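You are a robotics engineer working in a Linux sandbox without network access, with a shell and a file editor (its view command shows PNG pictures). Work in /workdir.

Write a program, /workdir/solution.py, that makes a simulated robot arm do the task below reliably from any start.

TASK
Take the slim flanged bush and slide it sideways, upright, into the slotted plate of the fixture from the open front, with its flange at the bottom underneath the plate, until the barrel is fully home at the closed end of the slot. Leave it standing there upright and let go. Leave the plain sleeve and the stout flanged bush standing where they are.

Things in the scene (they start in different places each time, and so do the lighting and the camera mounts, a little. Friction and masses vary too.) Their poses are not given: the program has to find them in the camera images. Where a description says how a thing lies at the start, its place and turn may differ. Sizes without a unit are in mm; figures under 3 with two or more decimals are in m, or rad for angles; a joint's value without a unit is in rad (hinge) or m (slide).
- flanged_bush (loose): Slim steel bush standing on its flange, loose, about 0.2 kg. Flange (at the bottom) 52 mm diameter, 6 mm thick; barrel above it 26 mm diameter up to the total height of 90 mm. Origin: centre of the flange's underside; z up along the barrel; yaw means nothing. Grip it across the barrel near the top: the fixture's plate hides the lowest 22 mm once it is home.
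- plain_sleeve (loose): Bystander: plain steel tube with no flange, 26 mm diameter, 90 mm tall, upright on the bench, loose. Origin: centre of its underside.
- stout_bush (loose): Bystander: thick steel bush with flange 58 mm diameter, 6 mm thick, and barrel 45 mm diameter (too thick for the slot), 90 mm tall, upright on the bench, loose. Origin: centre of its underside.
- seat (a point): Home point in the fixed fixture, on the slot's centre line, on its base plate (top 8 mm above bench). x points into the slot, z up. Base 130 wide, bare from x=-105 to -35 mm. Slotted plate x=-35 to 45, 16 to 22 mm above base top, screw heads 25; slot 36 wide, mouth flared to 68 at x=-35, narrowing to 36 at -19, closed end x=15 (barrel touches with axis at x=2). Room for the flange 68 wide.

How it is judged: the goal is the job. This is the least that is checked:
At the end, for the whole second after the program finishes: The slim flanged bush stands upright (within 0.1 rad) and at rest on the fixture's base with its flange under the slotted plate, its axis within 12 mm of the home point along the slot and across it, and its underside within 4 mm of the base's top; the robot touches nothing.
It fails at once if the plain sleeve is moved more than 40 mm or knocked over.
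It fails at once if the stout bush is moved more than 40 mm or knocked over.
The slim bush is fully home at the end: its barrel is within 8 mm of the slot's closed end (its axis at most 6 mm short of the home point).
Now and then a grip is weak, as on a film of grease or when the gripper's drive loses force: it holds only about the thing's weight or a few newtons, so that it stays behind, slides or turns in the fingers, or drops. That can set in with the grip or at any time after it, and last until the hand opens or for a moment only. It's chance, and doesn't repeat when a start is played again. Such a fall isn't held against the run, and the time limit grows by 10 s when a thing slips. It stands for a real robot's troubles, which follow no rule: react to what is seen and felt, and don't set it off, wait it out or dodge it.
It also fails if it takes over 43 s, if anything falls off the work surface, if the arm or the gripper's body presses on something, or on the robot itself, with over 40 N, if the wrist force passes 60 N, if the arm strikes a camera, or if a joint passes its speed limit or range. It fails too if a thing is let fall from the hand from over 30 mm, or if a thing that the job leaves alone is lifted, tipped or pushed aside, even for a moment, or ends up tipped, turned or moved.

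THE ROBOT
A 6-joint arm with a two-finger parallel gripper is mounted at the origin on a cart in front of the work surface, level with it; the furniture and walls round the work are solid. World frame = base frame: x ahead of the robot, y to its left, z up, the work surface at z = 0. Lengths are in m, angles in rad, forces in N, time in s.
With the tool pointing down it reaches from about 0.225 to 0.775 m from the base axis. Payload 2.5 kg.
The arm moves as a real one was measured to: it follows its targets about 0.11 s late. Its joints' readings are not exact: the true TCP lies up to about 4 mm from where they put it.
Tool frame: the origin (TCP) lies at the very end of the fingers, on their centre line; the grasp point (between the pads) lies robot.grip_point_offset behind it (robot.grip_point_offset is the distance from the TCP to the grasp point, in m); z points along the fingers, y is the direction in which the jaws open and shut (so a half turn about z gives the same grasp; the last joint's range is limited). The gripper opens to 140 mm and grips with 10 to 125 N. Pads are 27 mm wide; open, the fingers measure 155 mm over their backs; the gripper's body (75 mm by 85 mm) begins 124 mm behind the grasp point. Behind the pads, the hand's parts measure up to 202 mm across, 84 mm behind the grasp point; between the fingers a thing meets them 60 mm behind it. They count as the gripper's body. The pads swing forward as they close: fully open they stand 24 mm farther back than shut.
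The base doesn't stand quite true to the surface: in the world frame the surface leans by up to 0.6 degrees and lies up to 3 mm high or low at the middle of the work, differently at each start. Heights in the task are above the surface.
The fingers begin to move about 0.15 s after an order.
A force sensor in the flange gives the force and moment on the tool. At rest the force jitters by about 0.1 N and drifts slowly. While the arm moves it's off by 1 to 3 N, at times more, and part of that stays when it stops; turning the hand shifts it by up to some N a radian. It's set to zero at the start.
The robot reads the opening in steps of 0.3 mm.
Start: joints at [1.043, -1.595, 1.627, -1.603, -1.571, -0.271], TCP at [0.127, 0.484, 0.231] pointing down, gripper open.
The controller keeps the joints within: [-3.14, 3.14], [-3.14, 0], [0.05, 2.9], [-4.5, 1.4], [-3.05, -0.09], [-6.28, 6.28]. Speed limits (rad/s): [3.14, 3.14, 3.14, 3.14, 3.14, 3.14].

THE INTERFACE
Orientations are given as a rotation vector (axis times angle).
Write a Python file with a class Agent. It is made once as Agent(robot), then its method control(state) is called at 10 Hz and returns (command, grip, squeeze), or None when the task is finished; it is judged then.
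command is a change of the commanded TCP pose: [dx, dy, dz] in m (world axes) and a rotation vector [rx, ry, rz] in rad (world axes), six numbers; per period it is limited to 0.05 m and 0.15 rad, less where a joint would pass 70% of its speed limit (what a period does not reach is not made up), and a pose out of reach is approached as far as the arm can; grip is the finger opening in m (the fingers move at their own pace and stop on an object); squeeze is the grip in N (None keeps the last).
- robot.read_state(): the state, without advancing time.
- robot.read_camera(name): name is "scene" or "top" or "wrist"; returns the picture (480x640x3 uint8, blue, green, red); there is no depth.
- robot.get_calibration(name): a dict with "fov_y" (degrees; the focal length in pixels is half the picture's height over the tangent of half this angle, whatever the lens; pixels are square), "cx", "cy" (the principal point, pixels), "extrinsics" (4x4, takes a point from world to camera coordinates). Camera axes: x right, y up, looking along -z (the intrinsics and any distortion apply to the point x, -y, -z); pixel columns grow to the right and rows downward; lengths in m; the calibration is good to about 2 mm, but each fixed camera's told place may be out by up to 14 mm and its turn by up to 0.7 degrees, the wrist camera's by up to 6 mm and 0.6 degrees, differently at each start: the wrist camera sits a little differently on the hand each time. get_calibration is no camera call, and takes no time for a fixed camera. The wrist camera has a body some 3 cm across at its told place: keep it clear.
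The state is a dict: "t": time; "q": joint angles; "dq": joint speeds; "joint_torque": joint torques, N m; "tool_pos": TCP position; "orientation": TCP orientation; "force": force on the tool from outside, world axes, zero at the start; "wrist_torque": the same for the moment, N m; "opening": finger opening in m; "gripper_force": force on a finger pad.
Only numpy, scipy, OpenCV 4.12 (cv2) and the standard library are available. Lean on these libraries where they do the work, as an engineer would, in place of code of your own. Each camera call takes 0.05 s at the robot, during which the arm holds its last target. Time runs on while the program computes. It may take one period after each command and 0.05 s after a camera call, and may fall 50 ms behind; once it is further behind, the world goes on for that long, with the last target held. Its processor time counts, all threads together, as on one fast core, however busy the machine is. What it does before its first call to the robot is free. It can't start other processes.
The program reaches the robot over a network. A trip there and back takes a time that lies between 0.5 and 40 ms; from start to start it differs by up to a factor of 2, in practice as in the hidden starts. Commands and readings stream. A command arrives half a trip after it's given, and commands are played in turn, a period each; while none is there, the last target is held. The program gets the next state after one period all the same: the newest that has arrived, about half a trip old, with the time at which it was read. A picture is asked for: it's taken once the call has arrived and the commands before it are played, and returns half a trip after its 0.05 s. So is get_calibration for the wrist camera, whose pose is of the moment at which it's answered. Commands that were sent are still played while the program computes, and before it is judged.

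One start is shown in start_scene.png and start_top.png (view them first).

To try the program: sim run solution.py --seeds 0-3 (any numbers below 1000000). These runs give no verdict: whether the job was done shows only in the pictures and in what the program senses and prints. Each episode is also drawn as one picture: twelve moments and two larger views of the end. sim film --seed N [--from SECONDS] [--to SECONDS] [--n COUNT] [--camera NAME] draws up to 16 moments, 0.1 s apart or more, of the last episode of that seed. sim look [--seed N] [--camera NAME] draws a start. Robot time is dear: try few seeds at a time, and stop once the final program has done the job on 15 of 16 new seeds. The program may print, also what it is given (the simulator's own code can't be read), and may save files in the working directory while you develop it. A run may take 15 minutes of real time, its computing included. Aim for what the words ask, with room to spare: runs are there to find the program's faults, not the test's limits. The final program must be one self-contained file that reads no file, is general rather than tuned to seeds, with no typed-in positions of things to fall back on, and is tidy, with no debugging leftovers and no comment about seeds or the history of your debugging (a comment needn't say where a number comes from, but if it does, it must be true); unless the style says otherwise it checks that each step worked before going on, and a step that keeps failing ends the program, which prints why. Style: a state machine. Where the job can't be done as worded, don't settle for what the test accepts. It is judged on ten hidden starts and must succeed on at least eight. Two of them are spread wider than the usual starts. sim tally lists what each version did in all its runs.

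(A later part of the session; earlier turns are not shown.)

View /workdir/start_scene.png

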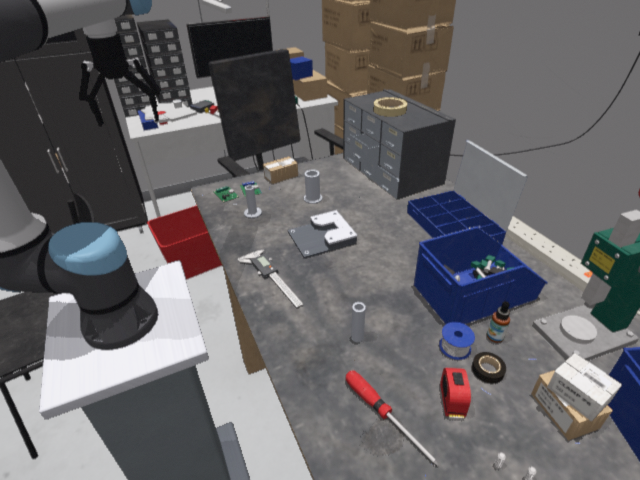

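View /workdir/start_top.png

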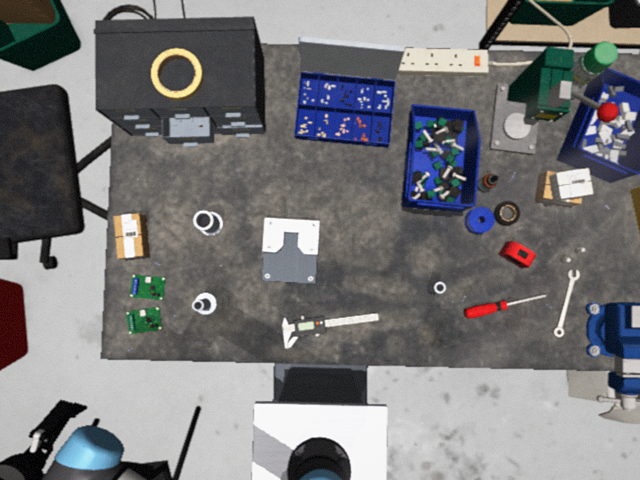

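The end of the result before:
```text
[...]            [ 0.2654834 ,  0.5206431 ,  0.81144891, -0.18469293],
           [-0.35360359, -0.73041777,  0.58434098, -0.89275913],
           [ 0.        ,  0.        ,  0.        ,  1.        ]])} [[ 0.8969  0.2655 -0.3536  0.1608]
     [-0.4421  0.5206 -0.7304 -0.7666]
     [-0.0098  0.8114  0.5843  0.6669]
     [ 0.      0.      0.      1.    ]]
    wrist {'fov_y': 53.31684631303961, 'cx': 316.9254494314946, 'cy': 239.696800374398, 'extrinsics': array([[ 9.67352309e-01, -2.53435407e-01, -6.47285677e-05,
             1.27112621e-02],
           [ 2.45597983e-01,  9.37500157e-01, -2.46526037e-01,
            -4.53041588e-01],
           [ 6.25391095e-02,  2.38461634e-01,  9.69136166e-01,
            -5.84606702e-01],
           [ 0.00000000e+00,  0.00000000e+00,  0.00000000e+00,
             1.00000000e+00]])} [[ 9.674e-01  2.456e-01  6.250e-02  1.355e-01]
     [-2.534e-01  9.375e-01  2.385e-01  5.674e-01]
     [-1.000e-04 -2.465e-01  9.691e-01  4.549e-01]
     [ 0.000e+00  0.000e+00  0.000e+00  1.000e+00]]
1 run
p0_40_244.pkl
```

```bash
cd /workdir; cat > u.py <<'E'
import numpy as np, cv2, pickle
def K(c):
    f=240/np.tan(np.radians(c['fov_y'])/2); return np.array([[f,0,c['cx']],[0,f,c['cy']],[0,0,1]])
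def P(c): return K(c)@np.diag([1,-1,-1.])@c['extrinsics'][:3]
def back(c,uv,z):
    p=P(c); H=np.c_[p[:,0],p[:,1],p[:,2]*z+p[:,3]]; v=np.linalg.solve(H,[*uv,1]); return v[:2]/v[2]
def rect(im,c,z,x0,y0,res,nx,ny):
    p=P(c); A=np.array([[0,-res,x0],[-res,0,y0],[0,0,z],[0,0,1]])
    return cv2.warpPerspective(im,p@A,(ny,nx),flags=cv2.INTER_CUBIC|cv2.WARP_INVERSE_MAP)
E
python3 -c "
from u import *
D=pickle.load(open('d/p0_40_244.pkl','rb'))
im,c=D['top']
print(back(c,(230,244),.006),back(c,(206,210),.006),back(c,(417,254),.09),back(c,(294,233),.03),back(c,(261,226),.03),back(c,(313,205),.03))
a=cv2.resize(im[170:350,150:450],None,fx=4,fy=4,interpolation=cv2.INTER_CUBIC)
b=cv2.resize(D['scene'][0][150:330,150:450],None,fx=4,fy=4,interpolation=cv2.INTER_CUBIC)
cv2.imwrite('m1.png',np.vstack([a,b]))"
```

View /workdir/m1.png

```text
[0.49083053 0.2508028 ] [0.57335926 0.30694986] [ 0.45911285 -0.18243172] [0.51346035 0.09589348] [0.53139774 0.17318065] [0.57852505 0.04999838]
```

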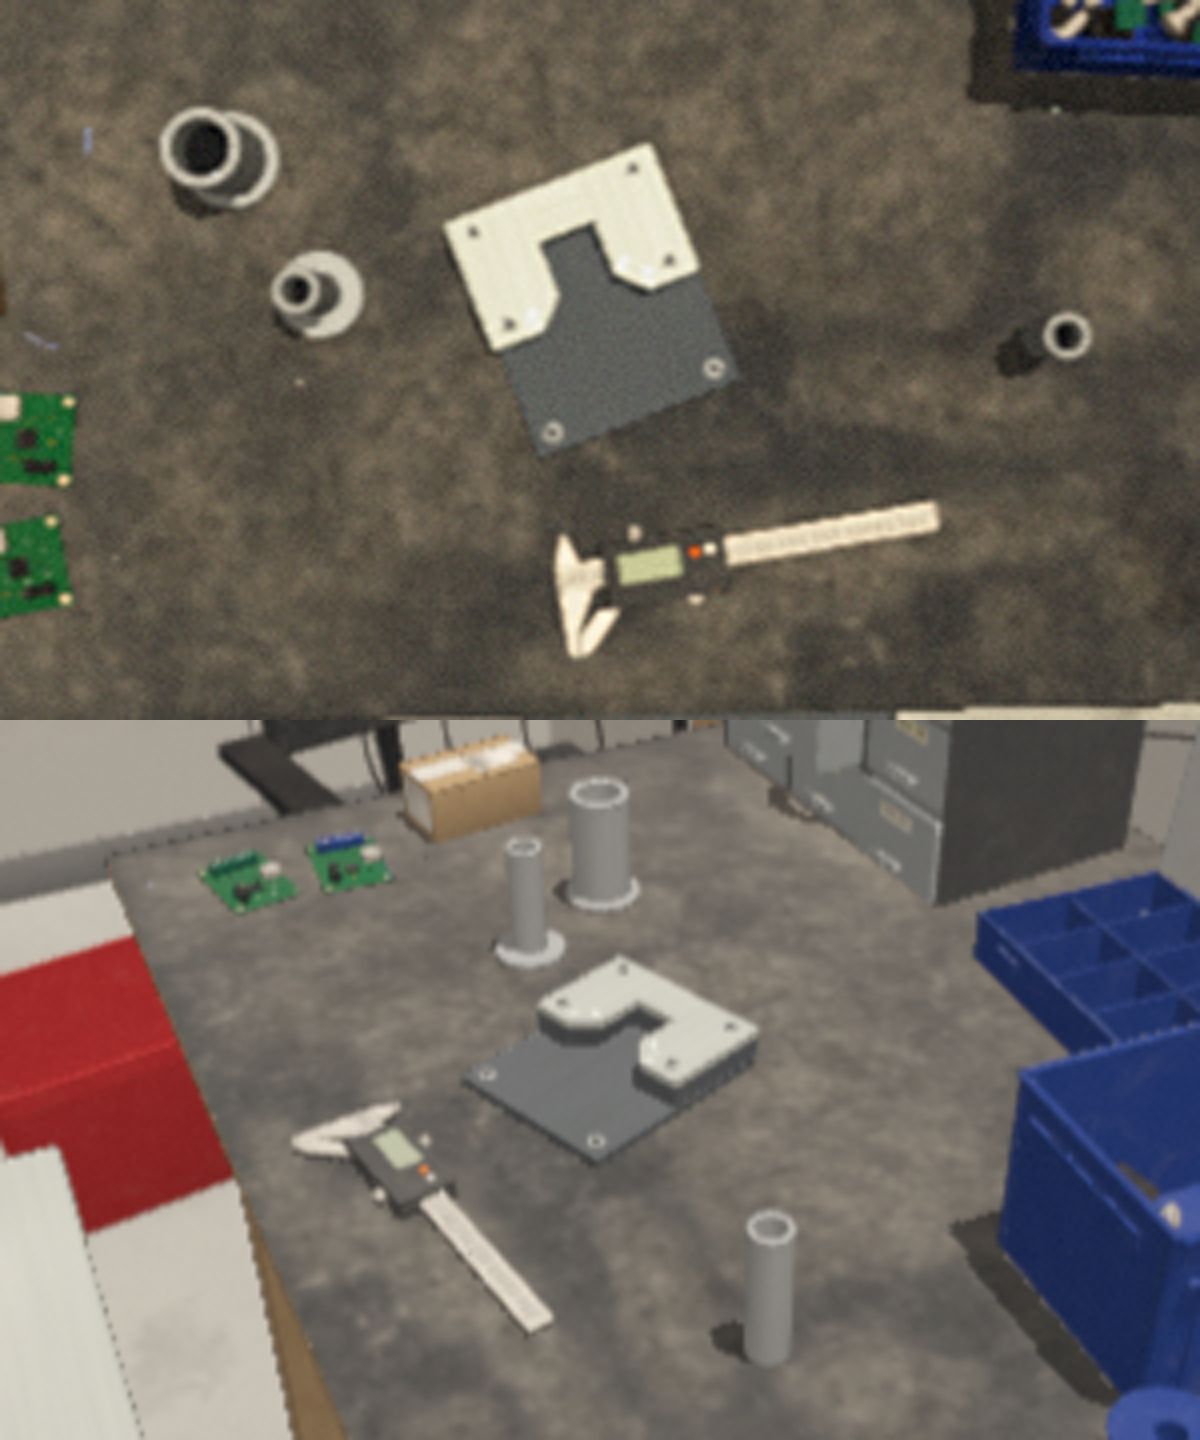

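```bash
cd /workdir; cat > v0.py <<'E'
import cv2
import numpy as np
from scipy import ndimage
from scipy.spatial.transform import Rotation as Rot
HEIGHT, FLANGE_THICK = 0.090, 0.006
PARTS = {"slim": (0.013, 0.026), "stout": (0.0225, 0.029), "sleeve": (0.013, 0.0)}
BASE_TOP, PLATE_TOP = 0.008, 0.030
PLATE = 1e-3*np.array([(-35,-65),(45,-65),(45,65),(-35,65),(-35,34),(-19,18),(15,18),(15,-18),(-19,-18),(-35,-34)])
def turn(a): return np.array([[np.cos(a),-np.sin(a)],[np.sin(a),np.cos(a)]])
class View:
    def __init__(self, picture, calib):
        self.picture = picture
        self.grey = picture.min(axis=2).astype(np.float32)
        f = picture.shape[0]/2/np.tan(np.radians(calib["fov_y"])/2)
        self.K = np.array([[f,0,calib["cx"]],[0,f,calib["cy"]],[0,0,1]])@np.diag([1,-1,-1.])
        self.E = np.asarray(calib["extrinsics"]); self.eye=np.linalg.inv(self.E)[:3,3]
    def plan(self, image, origin, shape, cell, z):
        A=np.array([[cell,0,origin[0]],[0,cell,origin[1]],[0,0,z],[0,0,1]])
        return cv2.warpPerspective(image,self.K@self.E[:3]@A,shape,flags=cv2.INTER_LINEAR|cv2.WARP_INVERSE_MAP)
ORIGIN=np.array([.22,-.52]); SIZE=np.array([.62,1.04])
def find_fixture(view):
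    cell,half=0.003,32
    plan=view.plan(view.grey,ORIGIN,tuple((SIZE/cell).astype(int)),cell,PLATE_TOP)
    best=(-1,)
    for yaw in np.radians(np.arange(-90,91,5)):
        t=np.zeros((2*half+1,)*2,np.uint8)
        cv2.fillPoly(t,[np.round((PLATE@turn(yaw).T/cell+half)*16).astype(np.int32)],255,cv2.LINE_AA,4)
        _,s,_,at=cv2.minMaxLoc(cv2.matchTemplate(plan,t.astype(np.float32),cv2.TM_CCOEFF_NORMED))
        if s>best[0]: best=(s,ORIGIN+(np.array(at)+half)*cell,yaw)
    return best
def disc(im,c,r,v): cv2.circle(im,tuple(np.round(np.asarray(c)*16).astype(int).tolist()),int(r*16),v,-1,cv2.LINE_AA,4)
def template(kind,xy,eye,cell,half):
    rb,rf=PARTS[kind]
    t=np.full((2*half+1,)*2,70,np.uint8)
    def section(z,r,v):
        k=(eye[2]-HEIGHT)/(eye[2]-z)
        disc(t,half+(eye[:2]-xy)*(1-k)/cell,r*k/cell-.5,v)
    if rf: section(FLANGE_THICK,rf,200)
    for z in np.linspace(FLANGE_THICK,HEIGHT,8): section(z,rb,75)
    section(HEIGHT,rb,200); section(HEIGHT,rb-0.0045,35)
    return cv2.GaussianBlur(t.astype(np.float32),(0,0),0.0015/cell)
def find_parts(view):
    cell,half=0.0015,34
    plan=view.plan(view.grey,ORIGIN,tuple((SIZE/cell).astype(int)),cell,HEIGHT)
    out={}
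    for kind,(rb,rf) in PARTS.items():
        n=int(rb/cell)+2
        rim=template(kind,view.eye[:2],view.eye,cell,n) if 0 else None
        t=np.full((2*n+1,)*2,90,np.uint8); disc(t,(n,n),rb/cell-.5,200); disc(t,(n,n),(rb-.0045)/cell-.5,35)
        t=cv2.GaussianBlur(t.astype(np.float32),(0,0),1)
        m=cv2.matchTemplate(plan,t,cv2.TM_CCOEFF_NORMED)
        pk=np.argwhere((m==cv2.dilate(m,np.ones((15,15))))&(m>.3))
        pk=pk[np.argsort(-m[tuple(pk.T)])[:25]]
        L=[]
        for r,c in pk:
            xy=ORIGIN+(np.array([c,r])+n)*cell
            patch=cv2.getRectSubPix(plan,(2*half+5,)*2,(float(c+n),float(r+n)))
            _,s,_,at=cv2.minMaxLoc(cv2.matchTemplate(patch,template(kind,xy,view.eye,cell,half),cv2.TM_CCOEFF_NORMED))
            L.append((round(s,2),(xy+(np.array(at)-2)*cell).round(4),round(float(m[r,c]),2)))
        out[kind]=sorted(L,key=lambda a:-a[0])[:3]
    return out
E
python3 -c "
from v0 import *
import pickle,time
D=pickle.load(open('d/p0_40_244.pkl','rb'))
for f in ['start_top.png']+[f'pics/look_{i}.png' for i in range(1,7)]:
    v=View(cv2.imread(f),D['top'][1]); t=time.process_time(); print(f,find_fixture(v))
    for k,l in find_parts(v).items(): print('  ',k,l)
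    print(time.process_time()-t)
"
```

```text
start_top.png (0.9371492862701416, array([0.502, 0.104]), np.float64(-0.08726646259971647))
   slim [(0.91, array([0.352 , 0.3125]), 0.78), (0.44, array([ 0.463, -0.226]), 0.47), (0.33, array([ 0.379, -0.109]), 0.53)]
   stout [(0.76, array([0.544 , 0.2975]), 0.77), (0.34, array([0.3565, 0.299 ]), 0.54), (0.32, array([0.358 , 0.1895]), 0.52)]
   sleeve [(0.86, array([ 0.3835, -0.232 ]), 0.9), (0.39, array([0.355 , 0.3125]), 0.78), (0.27, array([0.7585, 0.2975]), 0.49)]
0.11343899099999999
pics/look_1.png (0.9490789175033569, array([0.514, 0.098]), np.float64(0.3490658503988659))
   slim [(0.91, array([0.493, 0.251]), 0.79), (0.35, array([0.3835, 0.209 ]), 0.46), (0.33, array([ 0.421 , -0.1165]), 0.58)]
   stout [(0.83, array([0.5755, 0.3035]), 0.83), (0.38, array([0.4915, 0.2405]), 0.46), (0.32, array([0.3865, 0.1775]), 0.49)]
   sleeve [(0.76, array([ 0.46 , -0.181]), 0.92), (0.39, array([0.4945, 0.251 ]), 0.79), (0.29, array([0.7855, 0.3065]), 0.52)]
0.10451532900000005
pics/look_2.png (0.9345863461494446, array([0.508, 0.059]), np.float64(-0.3490658503988659))
   slim [(0.82, array([0.595 , 0.2255]), 0.73), (0.45, array([ 0.481 , -0.2155]), 0.87), (0.33, array([ 0.4135, -0.1285]), 0.53)]
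   stout [(0.69, array([0.4495, 0.2525]), 0.73), (0.44, array([ 0.4735, -0.244 ]), 0.49), (0.28, array([0.589, 0.215]), 0.42)]
   sleeve [(0.8, array([ 0.481 , -0.2155]), 0.87), (0.41, array([0.5965, 0.224 ]), 0.73), (0.28, array([0.7675, 0.2915]), 0.48)]
0.10236441799999985
pics/look_3.png (0.9431131482124329, array([0.517, 0.02 ]), np.float64(0.08726646259971647))
   slim [(0.96, array([ 0.5395, -0.2185]), 0.7), (0.35, array([ 0.412, -0.133]), 0.49), (0.23, array([0.346, 0.311]), 0.44)]
   stout [(0.8, array([0.4345, 0.248 ]), 0.66), (0.35, array([ 0.5365, -0.208 ]), 0.46), (0.28, array([0.382 , 0.1565]), 0.51)]
   sleeve [(0.74, array([0.55  , 0.3155]), 0.92), (0.36, array([ 0.5395, -0.2185]), 0.7), (0.29, array([0.772, 0.284]), 0.51)]
0.10092866800000011
pics/look_4.png (0.9582974314689636, array([ 0.595, -0.001]), np.float64(-0.3490658503988659))
   slim [(0.89, array([0.5215, 0.278 ]), 0.8), (0.42, array([ 0.448 , -0.2335]), 0.93), (0.4, array([0.3115, 0.2135]), 0.46)]
   stout [(0.69, array([0.49 , 0.377]), 0.84), (0.4, array([0.5185, 0.2645]), 0.54), (0.33, array([0.349, 0.176]), 0.53)]
   sleeve [(0.85, array([ 0.448 , -0.2335]), 0.93), (0.36, array([0.5245, 0.278 ]), 0.8), (0.3, array([ 0.259, -0.379]), 0.56)]
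0.09740698599999997
pics/look_5.png (0.9415168166160583, array([ 0.589, -0.037]), np.float64(-0.17453292519943295))
   slim [(0.93, array([0.5815, 0.2135]), 0.74), (0.32, array([ 0.403 , -0.1255]), 0.49), (0.3, array([0.4255, 0.221 ]), 0.88)]
   stout [(0.72, array([ 0.4645, -0.2215]), 0.69), (0.39, array([0.5755, 0.2045]), 0.47), (0.26, array([ 0.3595, -0.3145]), 0.52)]
   sleeve [(0.85, array([0.4255, 0.2225]), 0.88), (0.33, array([0.5845, 0.212 ]), 0.74), (0.27, array([0.7615, 0.2885]), 0.46)]
0.11085589299999987
pics/look_6.png (0.9215020537376404, array([ 0.658, -0.013]), np.float64(-0.17453292519943295))
   slim [(0.93, array([0.4885, 0.2285]), 0.74), (0.36, array([0.355 , 0.2135]), 0.44), (0.33, array([ 0.409 , -0.1195]), 0.52)]
   stout [(0.78, array([0.4315, 0.332 ]), 0.74), (0.37, array([0.4855, 0.218 ]), 0.48), (0.32, array([0.391 , 0.1745]), 0.52)]
   sleeve [(0.83, array([ 0.445, -0.229]), 0.89), (0.42, array([0.49  , 0.2285]), 0.74), (0.32, array([0.445 , 0.3065]), 0.46)]
0.10597057300000001
```

```bash
cd /workdir; cat v0.py > probe1.py; cat >> probe1.py <<'E'
import pickle
def down(yaw): return Rot.from_euler('z',yaw)*Rot.from_euler('x',np.pi)
class Agent:
    def __init__(s,r): s.r=r; s.g=None; s.L=[]
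    def control(s,st):
        s.st=st
        if s.g is None:
            s.p=st['tool_pos'].copy(); s.R=Rot.from_rotvec(st['orientation']); s.grip=.14; s.g=s.run()
        return next(s.g,None)
    def go(s,p,yaw,v=.25):
        p0,R0=s.p.copy(),s.R; dr=(down(yaw)*R0.inv()).as_rotvec(); dp=np.array(p)-p0
        n=int(max(np.linalg.norm(dp)/v,np.linalg.norm(dr)/.9,.4)*10)+1
        for k in np.diff(.5-.5*np.cos(np.linspace(0,np.pi,n+1))): yield np.r_[dp*k,dr*k],s.grip,40
        s.p=np.array(p); s.R=down(yaw)
    def wait(s,n):
        for _ in range(n): yield np.zeros(6),s.grip,40
    def snap(s,tag):
        for i in range(5):
            yield from s.wait(1); print(tag,round(s.st['t'],2),((s.st['tool_pos']-s.p)*1e3).round(2),s.st['force'].round(2))
        s.L.append((tag,s.r.read_camera('wrist'),s.r.get_calibration('wrist'),s.r.read_state()))
    def run(s):
        im,c=s.r.read_camera('top'),s.r.get_calibration('top'); v=View(im,c)
        _,f,yaw=find_fixture(v); b=find_parts(v)['slim'][0][1]
        yield from s.go([*f,.15],yaw+1.3); yield from s.snap('f0')
        yield from s.go([*f,.15],yaw-1.3); yield from s.snap('f1')
        yield from s.go([*f,.15],yaw); yield from s.snap('f2')
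        yield from s.go([*f,.08],yaw); yield from s.snap('f3')
        yield from s.go([f[0]-.07,f[1]+.08,.15],yaw); yield from s.snap('f4')
        yield from s.go([*b,.15],yaw); yield from s.snap('b0')
        s.grip=.07
        yield from s.go([*b,.11],yaw); yield from s.snap('b1')
        s.grip=.026
        yield from s.wait(5); yield from s.snap('b2')
        pickle.dump(dict(top=(im,c),f=f,yaw=yaw,b=b,L=s.L),open(f'd/p1_{int(im.sum())%10000}.pkl','wb'))
E
sim run probe1.py --seeds 1; sim run probe1.py --seeds 4 | head -3; ls d; python3 -c "
import pickle,glob,cv2,numpy as np
for j,f in enumerate(sorted(glob.glob('d/p1*'))):
    I=[l[1] for l in pickle.load(open(f,'rb'))['L']]
    cv2.imwrite(f'm{j+1}.png',np.vstack([np.hstack(I[0:3]),np.hstack(I[3:6]),np.hstack(I[6:8]+[I[0]*0])]))"
```

View /workdir/m1.png

View /workdir/m2.png

```text
seed 1: ran (15.57 s, 0.1 s of it while the program computed)
  peaks (forces smoothed over 0.04 s; joint_speed as a share of its limit): {'wrist_N': 1.84, 'joint_speed': 0.44}
  printed:
    f0 2.57 [-0.84  0.76  0.1 ] [ 0.89  1.41 -0.63]
    f0 2.67 [-0.13  0.07 -0.04] [ 0.69  1.59 -0.18]
    f0 2.77 [-0.02  0.   -0.02] [ 0.52  1.73 -0.23]
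    f0 2.87 [ 0.   -0.01 -0.  ] [ 0.35  2.14 -0.23]
    f0 2.97 [-0. -0. -0.] [ 0.52  1.89 -0.29]
    f1 6.07 [-0. -0. -0.] [-5.92  3.59  0.13]
    f1 6.17 [-0. -0. -0.] [-6.26  3.39 -0.06]
    f1 6.27 [-0. -0. -0.] [-6.45  3.82 -0.03]
    f1 6.37 [-0. -0. -0.] [-6.43  3.44 -0.16]
    f1 6.47 [ 0. -0.  0.] [-6.28  3.95 -0.08]
    f2 8.17 [ 0. -0. -0.] [-2.88  0.3   0.39]
    f2 8.27 [-0. -0. -0.] [-3.28  0.34 -0.02]
    f2 8.37 [ 0. -0.  0.] [-3.46  0.15  0.68]
    f2 8.47 [-0. -0. -0.] [-3.1   0.1   0.44]
    f2 8.57 [-0. -0. -0.] [-3.48  0.2   0.38]
    f3 9.27 [-0.29  0.01  2.65] [-3.12  0.57 -1.51]
    f3 9.37 [-0.16  0.    0.27] [-3.08  0.08  0.21]
    f3 9.47 [-0.04 -0.    0.01] [-3.08  0.24  0.25]
    f3 9.57 [-0. -0. -0.] [-3.1  -0.09  0.29]
    f3 9.67 [ 0. -0. -0.] [-3.19  0.33  0.16]
    f4 10.46 [ 2.33 -2.15 -1.73] [-3.19  0.99  1.24]
    f4 10.56 [ 0.4  -0.22 -0.1 ] [-2.88  0.18 -0.36]
    f4 10.66 [0.08 0.   0.03] [-2.62  0.28 -0.05]
    f4 10.76 [0.01 0.01 0.  ] [-2.84 -0.04 -0.43]
    f4 10.86 [ 0. -0.  0.] [-2.31  0.07 -0.28]
    b0 11.56 [-2.01 -3.03 -0.12] [-2.54  0.9  -0.04]
    b0 11.66 [-0.31 -0.39 -0.13] [-3.01 -0.6  -0.1 ]
    b0 11.76 [-0.07 -0.04 -0.08] [-3.03 -0.47 -0.44]
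    b0 11.86 [-0.01 -0.   -0.03] [-3.33 -0.64 -0.44]
    b0 11.96 [-0. -0. -0.] [-3.35 -0.73 -0.39]
    b1 12.66 [-0.13 -0.04  1.5 ] [-3.57  0.23  0.41]
    b1 12.76 [-0.09 -0.03  0.14] [-3.66  0.38  0.78]
    b1 12.86 [-0.02 -0.01  0.01] [-3.75  0.17  0.77]
    b1 12.96 [-0.01 -0.   -0.  ] [-3.41  0.07  0.64]
    b1 13.06 [0. 0. 0.] [-3.71 -0.06  0.65]
    b2 13.76 [0. 0. 0.] [-3.66  0.15  0.89]
    b2 13.86 [-0.   -0.   -0.01] [-3.4   0.41  0.49]
    b2 13.96 [0. 0. 0.] [-3.62  0.12  0.58]
    b2 14.06 [-0.   -0.   -0.01] [-3.24  0.27  0.34]
    b2 14.16 [0. 0. 0.] [-3.4   0.28  0.79]
seed 1 drawn, picture: /workdir/pics/film_2_1.png
1 run
seed 4: ran (16.48 s, 0.11 s of it while the program computed)
  peaks (forces smoothed over 0.04 s; joint_speed as a share of its limit): {'wrist_N': 1.88, 'joint_speed': 0.44}
  printed:
p0_40_244.pkl
p1_244.pkl
p1_6667.pkl
```

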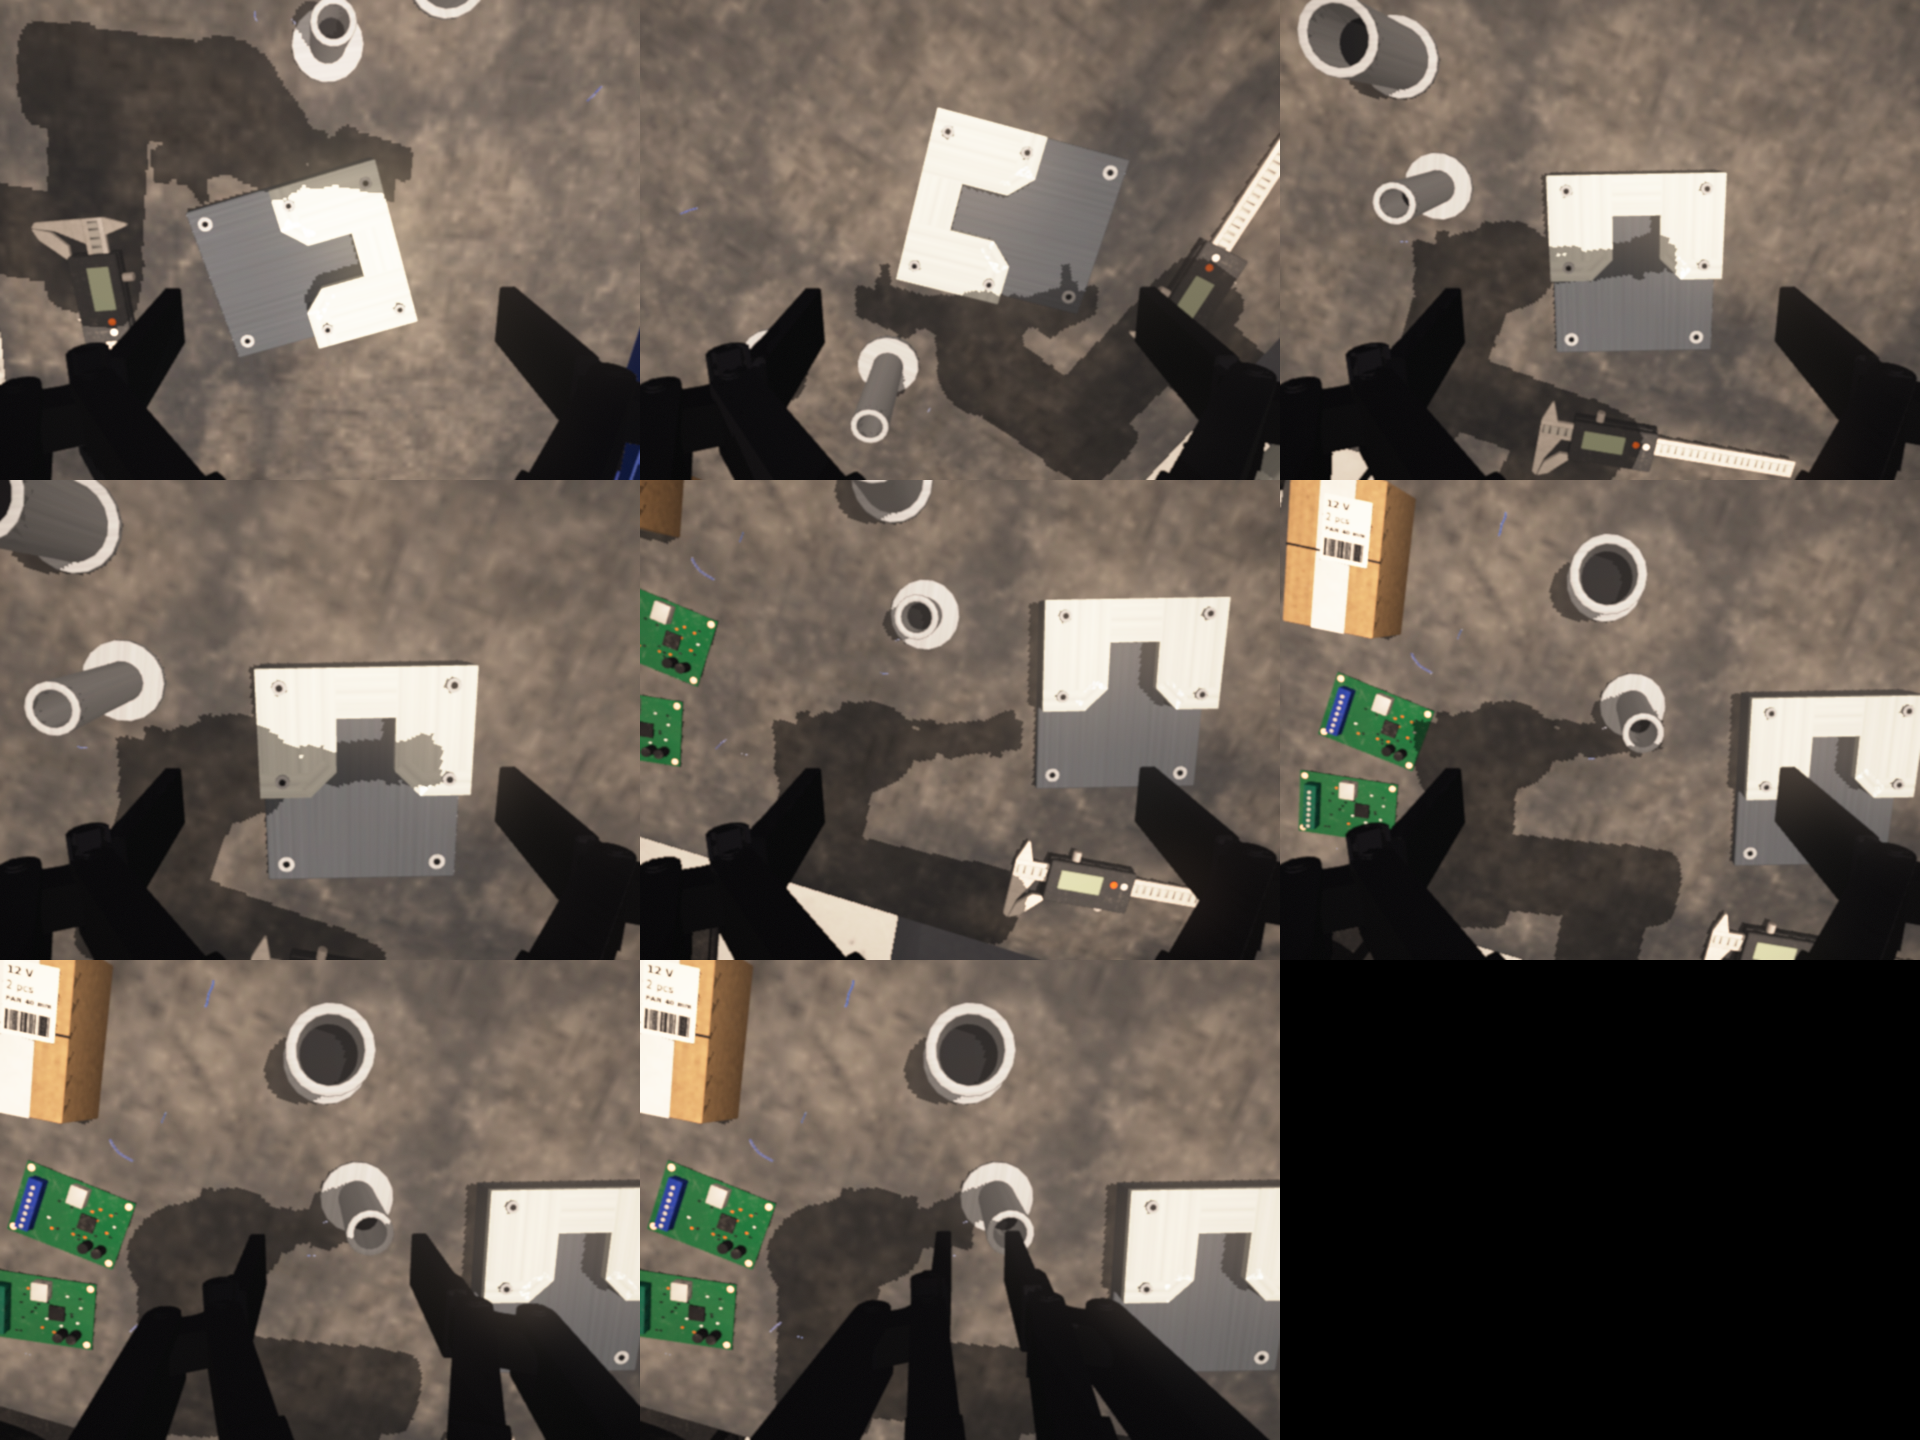

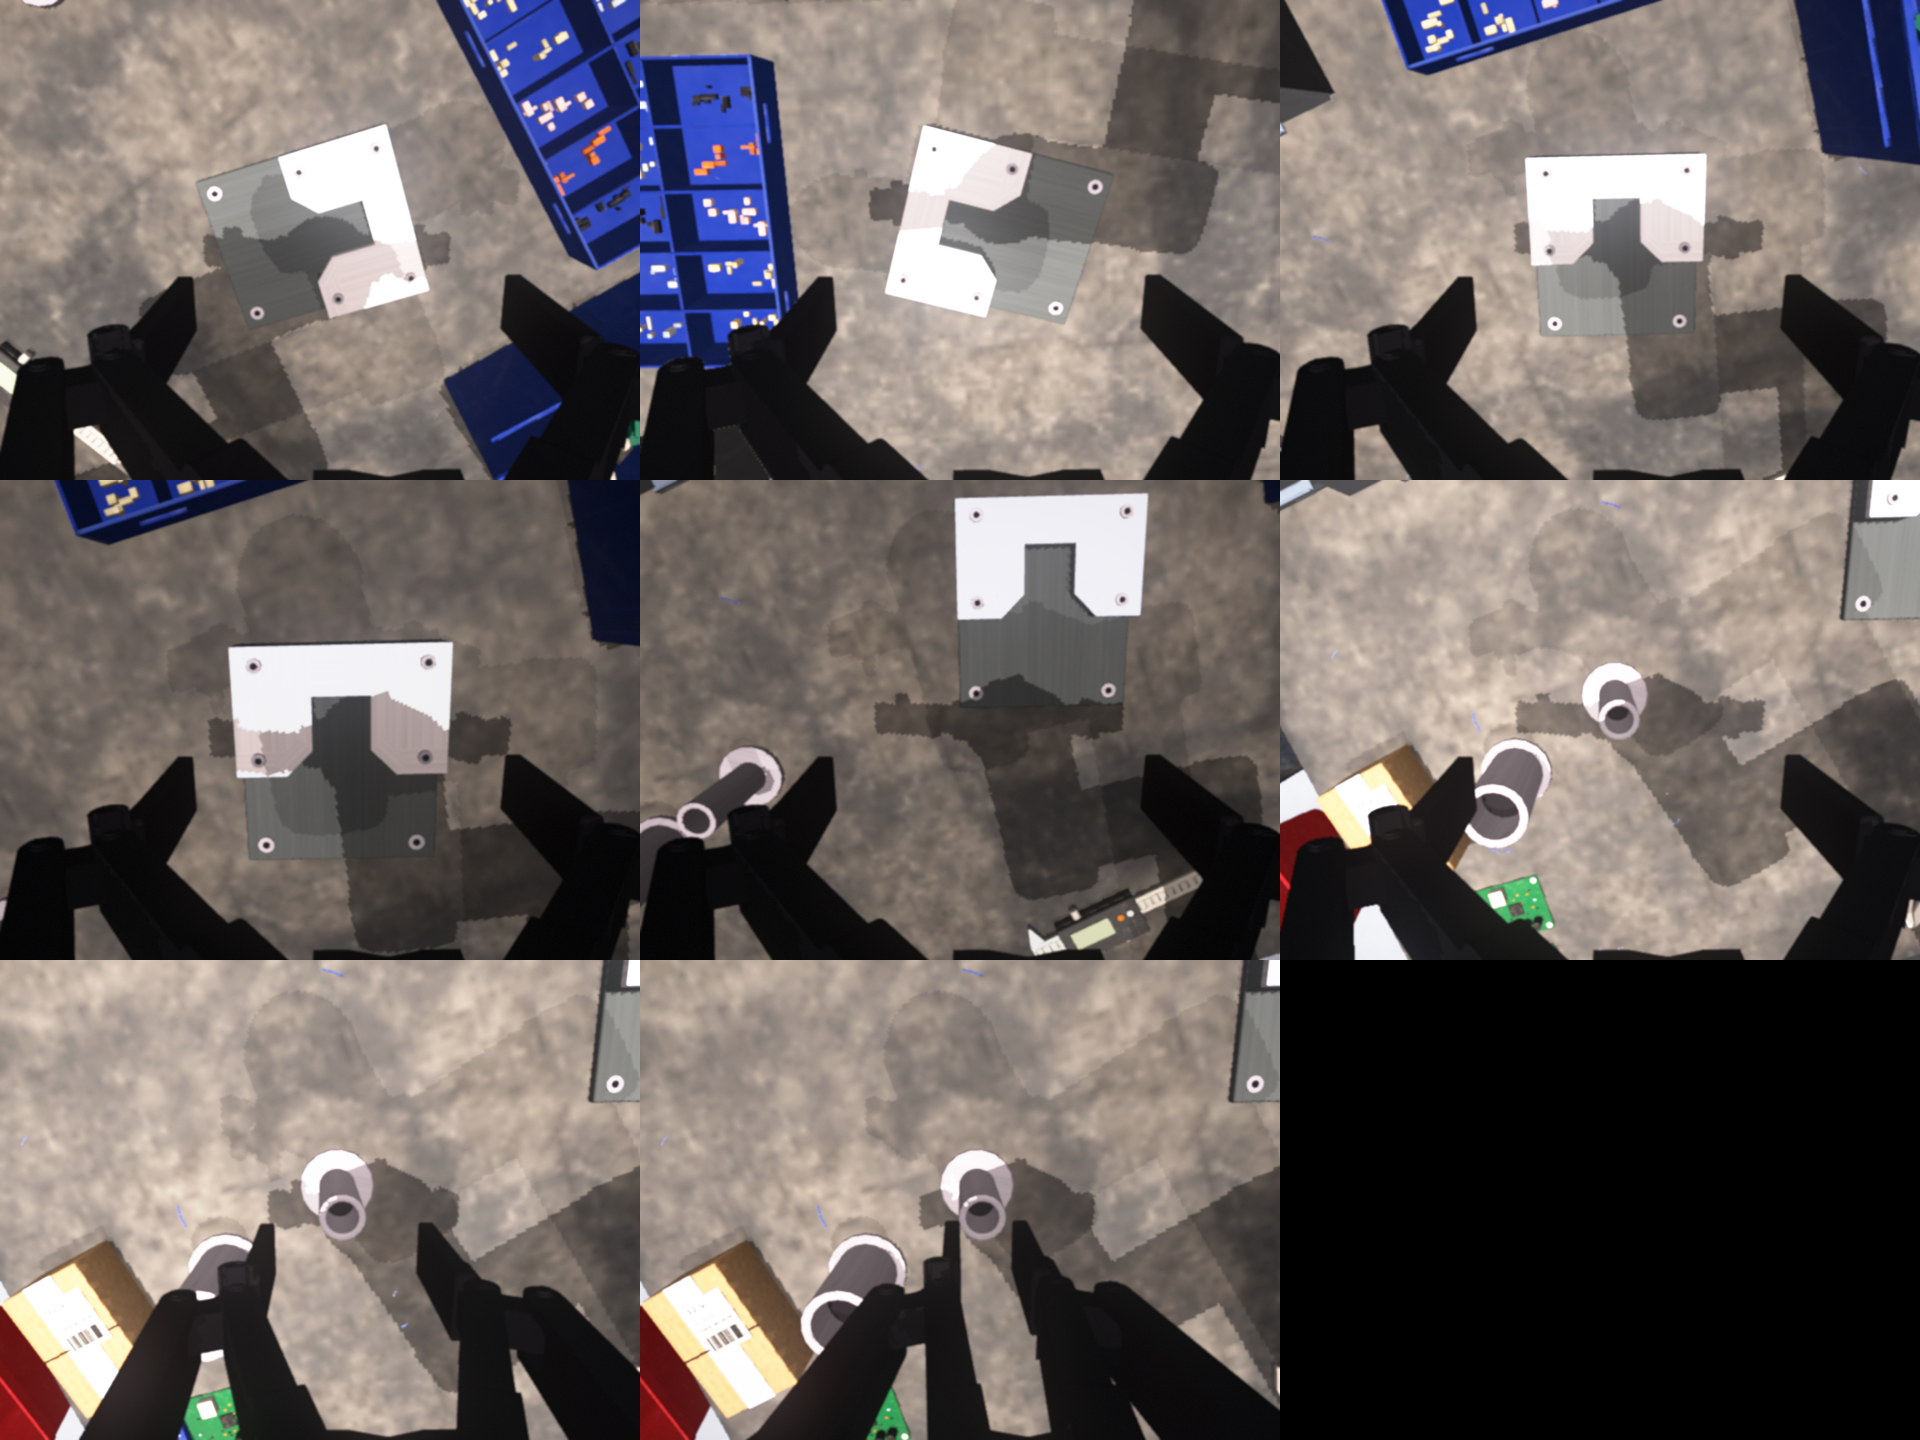

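```bash
cd /workdir; cat > vis.py <<'E'
import cv2
import numpy as np
from scipy.optimize import least_squares
from scipy.spatial.transform import Rotation

# Geometry of the parts (m). Fixture coordinates are about the home point.
HEIGHT, FLANGE_THICK = 0.090, 0.006
BARREL_R, BORE_R, FLANGE_R = 0.013, 0.0095, 0.026
PART_RADII = {"slim": (BARREL_R, FLANGE_R), "stout": (0.0225, 0.029), "sleeve": (0.013, 0.0)}
BASE_THICK, PLATE_TOP = 0.008, 0.022
PLATE_OUTLINE = 1e-3 * np.array([(-35, -65), (45, -65), (45, 65), (-35, 65), (-35, 34),
                                 (-19, 18), (15, 18), (15, -18), (-19, -18), (-35, -34)])
STAGE_X = -0.072  # the flange stands wholly on the bare base here
HOME_X = 0.002  # the barrel touches the closed end here

# The patch of bench that is searched: the arm's reach in front of it.
AREA_CORNER, AREA_SIZE = np.array([0.20, -0.60]), np.array([0.68, 1.20])

UP = np.array([0.0, 0.0, 1.0])


# ---------------------------------------------------------------- geometry

def pose(position, rotvec=(0, 0, 0)):
    matrix = np.eye(4)
    matrix[:3, :3] = cv2.Rodrigues(np.array(rotvec, float))[0]
    matrix[:3, 3] = position
    return matrix


def transform(matrix, points):
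    return np.asarray(points) @ matrix[:3, :3].T + matrix[:3, 3]


def nudged(matrix, change):
    """The pose shifted by change[:3] and turned by change[3:], in its own axes."""
    return matrix @ pose(change[:3], change[3:])


def yaw_of(matrix):
    return np.arctan2(matrix[1, 0], matrix[0, 0])


def tilt_of(matrix):
    return np.arccos(np.clip(matrix[2, 2], -1, 1))


def sample(image, pixels):
    """Bilinear look-up at an (n, m, 2) array of pixels; zero outside the image."""
    return cv2.remap(image, pixels.astype(np.float32), None, cv2.INTER_LINEAR)


class View:
    """A picture with the pose (camera to world) and lens of the camera that took it."""

    def __init__(self, picture, calibration, camera=None):
        self.picture = picture
        self.grey = cv2.cvtColor(picture, cv2.COLOR_BGR2GRAY).astype(np.float32)
        self.camera = np.linalg.inv(calibration["extrinsics"]) if camera is None else camera
        self.focal = picture.shape[0] / 2 / np.tan(np.radians(calibration["fov_y"]) / 2)
        self.centre = np.array([calibration["cx"], calibration["cy"]])

    def project(self, points, camera=None):
        local = transform(np.linalg.inv(self.camera if camera is None else camera), points)
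        return self.centre + self.focal * local[..., :2] * (-1, 1) / local[..., 2:]

    def plan(self, image, cell, height):
        """The image as a map of the search area at a height: x in columns, y in rows."""
        corners = np.float32([(0, 0), (1, 0), (1, 1), (0, 1)]) * AREA_SIZE
        pixels = self.project(np.c_[AREA_CORNER + corners, np.full(4, height)])
        warp = cv2.getPerspectiveTransform(np.float32(pixels), np.float32(corners / cell))
        return cv2.warpPerspective(image, warp, tuple((AREA_SIZE / cell).astype(int)))


# ---------------------------------------------------------------- fine poses: wrist camera

class Outline:
    """Edges of a thing's bright top faces: points, and normals towards the darker side."""

    points = normals = None

    def visible(self, eye):
        return np.ones(len(self.points), bool)

    def in_view(self, view, where):
        """The visible points, their pixels and their unit normals in the picture."""
        shown = self.visible(transform(np.linalg.inv(where), view.camera[:3, 3]))
        points = self.points[shown]
        pixels = view.project(transform(where, points))
        normals = view.project(transform(where, points + 1e-4 * self.normals[shown])) - pixels
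        return points, pixels, normals / np.linalg.norm(normals, axis=1, keepdims=True)

    def search(self, view, guess, radius):
        """The guess, slid over the bench to where its edges agree best with the picture."""
        level = cv2.GaussianBlur(np.log(view.grey + 20), (0, 0), 1.5)
        slope = np.dstack([cv2.Sobel(level, -1, 1, 0), cv2.Sobel(level, -1, 0, 1)]) / 8
        slope /= np.linalg.norm(slope, axis=2, keepdims=True) + 0.02
        points, _, normals = self.in_view(view, guess)
        steps = np.arange(-radius, radius, 0.0015)
        shifts = np.stack(np.meshgrid(steps, steps, [0.0]), -1).reshape(-1, 1, 3)
        pixels = view.project(transform(guess, points) + shifts)
        scores = -np.einsum("ijk,jk->i", sample(slope, pixels), normals)
        return pose(shifts[scores.argmax(), 0]) @ guess

    def edges(self, view, where, reach):
        """Model points, the edge pixels found within reach (px) of them, and their normals."""
        points, pixels, normals = self.in_view(view, where)
        offsets = np.arange(-reach - 1, reach + 1.01, 0.25)
        profile = sample(view.grey, pixels[:, None] + offsets[:, None] * normals[:, None])
        fall = profile[:, :-8] - profile[:, 8:]
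        best = fall.argmax(axis=1)
        good = (fall.max(axis=1) > 8) & (best > 0) & (best < fall.shape[1] - 1)
        found = pixels + offsets[best + 4, None] * normals
        return points[good], found[good], normals[good]

    def support(self, view, where):
        """Share of the visible outline that lies on an edge of the picture."""
        misses = misfit(view, view.camera, where, self.edges(view, where, 3))
        return np.sum(np.abs(misses) < 1.2) / len(self.in_view(view, where)[0])

    def fit(self, view, guess, spread, reaches=(5, 3, 2)):
        """The pose that fits the edges; spread is the guess's uncertainty, axis by axis."""
        change = np.zeros(6)
        for reach in reaches:
            edges = self.edges(view, nudged(guess, change * spread), reach)
            change = solve(lambda c: misfit(view, view.camera, nudged(guess, c * spread), edges),
                           change)
        return nudged(guess, change * spread)


def misfit(view, camera, where, edges):
    points, found, normals = edges
    return np.sum((view.project(transform(where, points), camera) - found) * normals, axis=1)


def solve(misses, start):
    """Robust least squares on pixel misses, with a unit prior on each unknown."""
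    def residuals(unknowns):
        miss = misses(unknowns)
        return np.r_[miss / (1 + (miss / 0.7) ** 2) ** 0.35, unknowns]
    return least_squares(residuals, start, method="lm", ftol=1e-3, x_scale=1.0).x


class Plate(Outline):
    def __init__(self):
        points, normals = [], []
        for a, b in zip(PLATE_OUTLINE, np.roll(PLATE_OUTLINE, -1, axis=0)):
            length = np.linalg.norm(b - a)
            along = (b - a) / length
            for distance in np.arange(0.003, length - 0.002, 0.005):
                points.append((*(a + along * distance), PLATE_TOP))
                normals.append((along[1], -along[0], 0))
        self.points, self.normals = np.array(points), np.array(normals)


class Bush(Outline):
    def __init__(self):
        angles = np.linspace(0, 2 * np.pi, 36, endpoint=False)
        ring = np.c_[np.cos(angles), np.sin(angles), np.zeros_like(angles)]
        circles = [(FLANGE_R, FLANGE_THICK, 1), (BARREL_R, FLANGE_THICK, -1),
                   (BARREL_R, HEIGHT, 1), (BORE_R, HEIGHT, -1)]
        self.points = np.vstack([ring * radius + UP * z for radius, z, _ in circles])
        self.normals = np.vstack([ring * side for _, _, side in circles])

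    def visible(self, eye):
        """False where the barrel stands between a point and the eye."""
        rays = eye - self.points
        top = (HEIGHT - self.points[:, 2]) / rays[:, 2]
        nearest = -np.sum(self.points[:, :2] * rays[:, :2], 1) / np.sum(rays[:, :2] ** 2, 1)
        passing = self.points[:, :2] + np.clip(nearest, 0, top)[:, None] * rays[:, :2]
        return (top == 0) | (np.linalg.norm(passing, axis=1) > BARREL_R - 1e-6)


PLATE, BUSH = Plate(), Bush()
E
cat > t1.py <<'E'
from vis import *
import pickle,glob,time
np.set_printoptions(precision=2,suppress=True,linewidth=150)
def draw(v,M,w,im):
    for p in M.in_view(v,w)[1]: cv2.circle(im,tuple((p*3+1).round().astype(int).tolist()),2,(0,0,255),-1)
T=[]
for f in sorted(glob.glob('d/p1*')):
    D=pickle.load(open(f,'rb')); print(f); O=[]
    for tag,im,c,st in D['L']:
        v=View(im,c); tool=pose(st['tool_pos'],st['orientation']); m=np.linalg.inv(tool)@v.camera
        t=time.process_time()
        if tag[0]=='f': M=PLATE; g=pose([*D['f'],.008],[0,0,D['yaw']]); sp=np.array([.01,.01,.01,.001,.001,.05])
        else: M=BUSH; g=pose([*D['b'],0]); sp=np.array([.01,.01,.01,.01,.01,0])
        w=M.search(v,g,.04); t1=time.process_time(); w=M.fit(v,w,sp); t2=time.process_time()
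        e=M.edges(v,w,2)
        print(tag,m[:3,3]*1e3,w[:3,3]*1e3,np.degrees(Rotation.from_matrix(w[:3,:3]).as_rotvec()),'sup %.2f mean %.2f sd %.2f t %.3f %.3f'%(M.support(v,w),misfit(v,v.camera,w,e).mean(),misfit(v,v.camera,w,e).std(),t1-t,t2-t1))
        if M is BUSH:
            r=misfit(v,v.camera,w,e); key=(np.hypot(*e[0][:,:2].T)+e[0][:,2]).round(4); print('    ',[(float(k),r[key==k].mean().round(2)) for k in np.unique(key)])
            big=cv2.resize(im,None,fx=3,fy=3); draw(v,M,w,big); T.append(big[520:920,850:1200])
        else: O.append((v,e,w))
    for idx in ([0,1,2,3,4],[0,1],[0,2],[0,3],[1,3],[0,1,3]):
        sc=np.array([.004]*3+[.006]*3); sf=np.array([.02,.02,.003,.006,.006,.05]); w0=O[2][2].copy(); w0[2,3]=.008
        fn=lambda u:np.concatenate([misfit(O[i][0],nudged(O[i][0].camera,u[:6]*sc),nudged(w0,u[6:]*sf),O[i][1]) for i in idx])
        u=solve(fn,np.zeros(12)); m2=nudged(m,u[:6]*sc)
        print(idx,u[:3]*4,np.degrees(u[3:6]*.006),'tcp shift',transform(m2@np.linalg.inv(m),[0,0,0])*1e3,nudged(w0,u[6:]*sf)[:3,3]*1e3,fn(u).std().round(2))
cv2.imwrite('m1.png',np.vstack([np.hstack(T[:3]),np.hstack(T[3:])]))
E
OMP_NUM_THREADS=1 OPENBLAS_NUM_THREADS=1 python3 t1.py
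```

View /workdir/m1.png

```text
d/p1_244.pkl
f0 [  83.16  -13.01 -223.68] [518.76  78.46   8.81] [ 0.    0.   21.05] sup 0.96 mean -0.30 sd 0.45 t 0.057 0.010
f1 [  83.17  -13.01 -223.68] [523.38  84.12   8.56] [-0.   -0.   21.02] sup 0.98 mean -0.18 sd 0.32 t 0.032 0.007
f2 [  83.16  -13.01 -223.68] [519.08  83.03   8.17] [-0.    0.   21.02] sup 0.97 mean -0.25 sd 0.39 t 0.032 0.007
f3 [  83.16  -13.01 -223.68] [519.39  82.86   7.4 ] [ 0.    0.01 21.05] sup 0.99 mean -0.27 sd 0.42 t 0.030 0.009
f4 [  83.16  -13.01 -223.68] [519.    84.08   7.38] [ 0.01  0.   21.11] sup 0.96 mean -0.24 sd 0.42 t 0.031 0.009
b0 [  83.17  -13.01 -223.68] [497.19 236.05 -10.21] [0.23 0.69 0.  ] sup 0.97 mean -0.16 sd 0.38 t 0.044 0.009
     [(0.019, np.float64(0.14)), (0.032, np.float64(-0.11)), (0.0995, np.float64(-0.45)), (0.103, np.float64(-0.02))]
b1 [  83.16  -13.01 -223.68] [497.37 235.95  -9.36] [0.24 0.66 0.  ] sup 0.88 mean -0.16 sd 0.37 t 0.032 0.009
     [(0.019, np.float64(0.09)), (0.032, np.float64(-0.21)), (0.0995, np.float64(-0.36)), (0.103, np.float64(0.0))]
b2 [  83.17  -13.   -223.68] [497.55 236.09  -8.41] [0.25 0.67 0.  ] sup 0.83 mean -0.07 sd 0.45 t 0.036 0.009
     [(0.019, np.float64(0.13)), (0.032, np.float64(-0.09)), (0.0995, np.float64(-0.28)), (0.103, np.float64(0.08))]
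[0, 1, 2, 3, 4] [ 1.44 -0.47  0.32] [ 0.41 -0.29 -0.36] tcp shift [1.15 2.5  0.08] [521.71  80.59   7.76] 0.41
[0, 1] [2.43 1.95 0.  ] [ 0.   -0.13 -0.  ] tcp shift [1.92 2.98 0.46] [521.87  80.64   8.27] 0.4
[0, 2] [ 2.48  1.21 -0.05] [ 0.1  -0.14 -0.01] tcp shift [1.57 3.04 0.47] [521.91  80.52   8.2 ] 0.44
[0, 3] [1.91 0.08 0.35] [ 0.3  -0.23 -0.04] tcp shift [1.33 2.83 0.06] [521.95  80.54   7.82] 0.43
[1, 3] [1.53 0.78 0.4 ] [ 0.17 -0.24 -0.04] tcp shift [1.54 2.5  0.  ] [521.92  80.89   7.89] 0.37
[0, 1, 3] [ 1.7  -0.36  0.25] [ 0.38 -0.25 -0.04] tcp shift [1.2  2.69 0.16] [521.85  80.64   7.81] 0.4
d/p1_6667.pkl
f0 [  83.16  -13.01 -223.68] [645.5  -15.85   6.19] [  0.   -0.  -18.6] sup 0.97 mean -0.29 sd 0.46 t 0.030 0.007
f1 [  83.16  -13.01 -223.68] [642.67 -18.52   6.63] [ -0.     0.   -18.49] sup 0.93 mean -0.24 sd 0.50 t 0.027 0.007
f2 [  83.16  -13.   -223.68] [645.31 -18.31   6.29] [  0.    0.  -18.6] sup 0.89 mean -0.27 sd 0.53 t 0.031 0.007
f3 [  83.16  -13.01 -223.68] [645.13 -18.52   3.88] [  0.     0.   -18.64] sup 1.00 mean -0.21 sd 0.37 t 0.029 0.009
f4 [  83.16  -13.   -223.68] [645.19 -17.01   3.84] [  0.    -0.   -18.62] sup 1.00 mean -0.16 sd 0.33 t 0.031 0.008
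b0 [  83.16  -13.   -223.68] [571.15 260.91 -13.07] [-0.04  0.58  0.  ] sup 0.97 mean -0.28 sd 0.39 t 0.036 0.009
     [(0.019, np.float64(-0.41)), (0.032, np.float64(-0.33)), (0.0995, np.float64(-0.38)), (0.103, np.float64(-0.05))]
b1 [  83.16  -13.01 -223.68] [571.35 260.74 -12.59] [-0.09  0.47  0.  ] sup 0.97 mean -0.20 sd 0.42 t 0.035 0.011
     [(0.019, np.float64(-0.4)), (0.032, np.float64(-0.31)), (0.0995, np.float64(-0.28)), (0.103, np.float64(0.06))]
b2 [  83.16  -13.01 -223.69] [571.27 260.77 -13.17] [-0.08  0.4   0.  ] sup 0.97 mean -0.16 sd 0.39 t 0.037 0.009
     [(0.019, np.float64(-0.19)), (0.032, np.float64(-0.32)), (0.0995, np.float64(-0.22)), (0.103, np.float64(0.05))]
[0, 1, 2, 3, 4] [-1.91 -4.89  1.5 ] [ 0.51 -0.15 -0.52] tcp shift [-2.5  -1.5  -1.99] [643.66 -16.78   6.51] 0.49
[0, 1] [-0.49 -0.5   0.53] [-0.24  0.06  0.01] tcp shift [-1.3  -0.73 -0.97] [643.75 -16.74   7.64] 0.48
[0, 2] [-0.58 -1.1   0.59] [-0.17  0.02 -0.  ] tcp shift [-1.57 -0.68 -1.08] [643.79 -16.93   7.53] 0.49
[0, 3] [-0.6  -2.93  1.65] [0.11 0.05 0.  ] tcp shift [-2.02 -0.82 -2.16] [643.7  -17.07   6.7 ] 0.47
[1, 3] [-1.72 -2.92  1.62] [ 0.16 -0.08 -0.04] tcp shift [-1.82 -1.41 -2.08] [644.1  -16.71   6.71] 0.48
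[0, 1, 3] [-1.66 -3.75  1.23] [ 0.29 -0.11 -0.05] tcp shift [-2.21 -1.23 -1.73] [643.89 -16.77   6.81] 0.51
```

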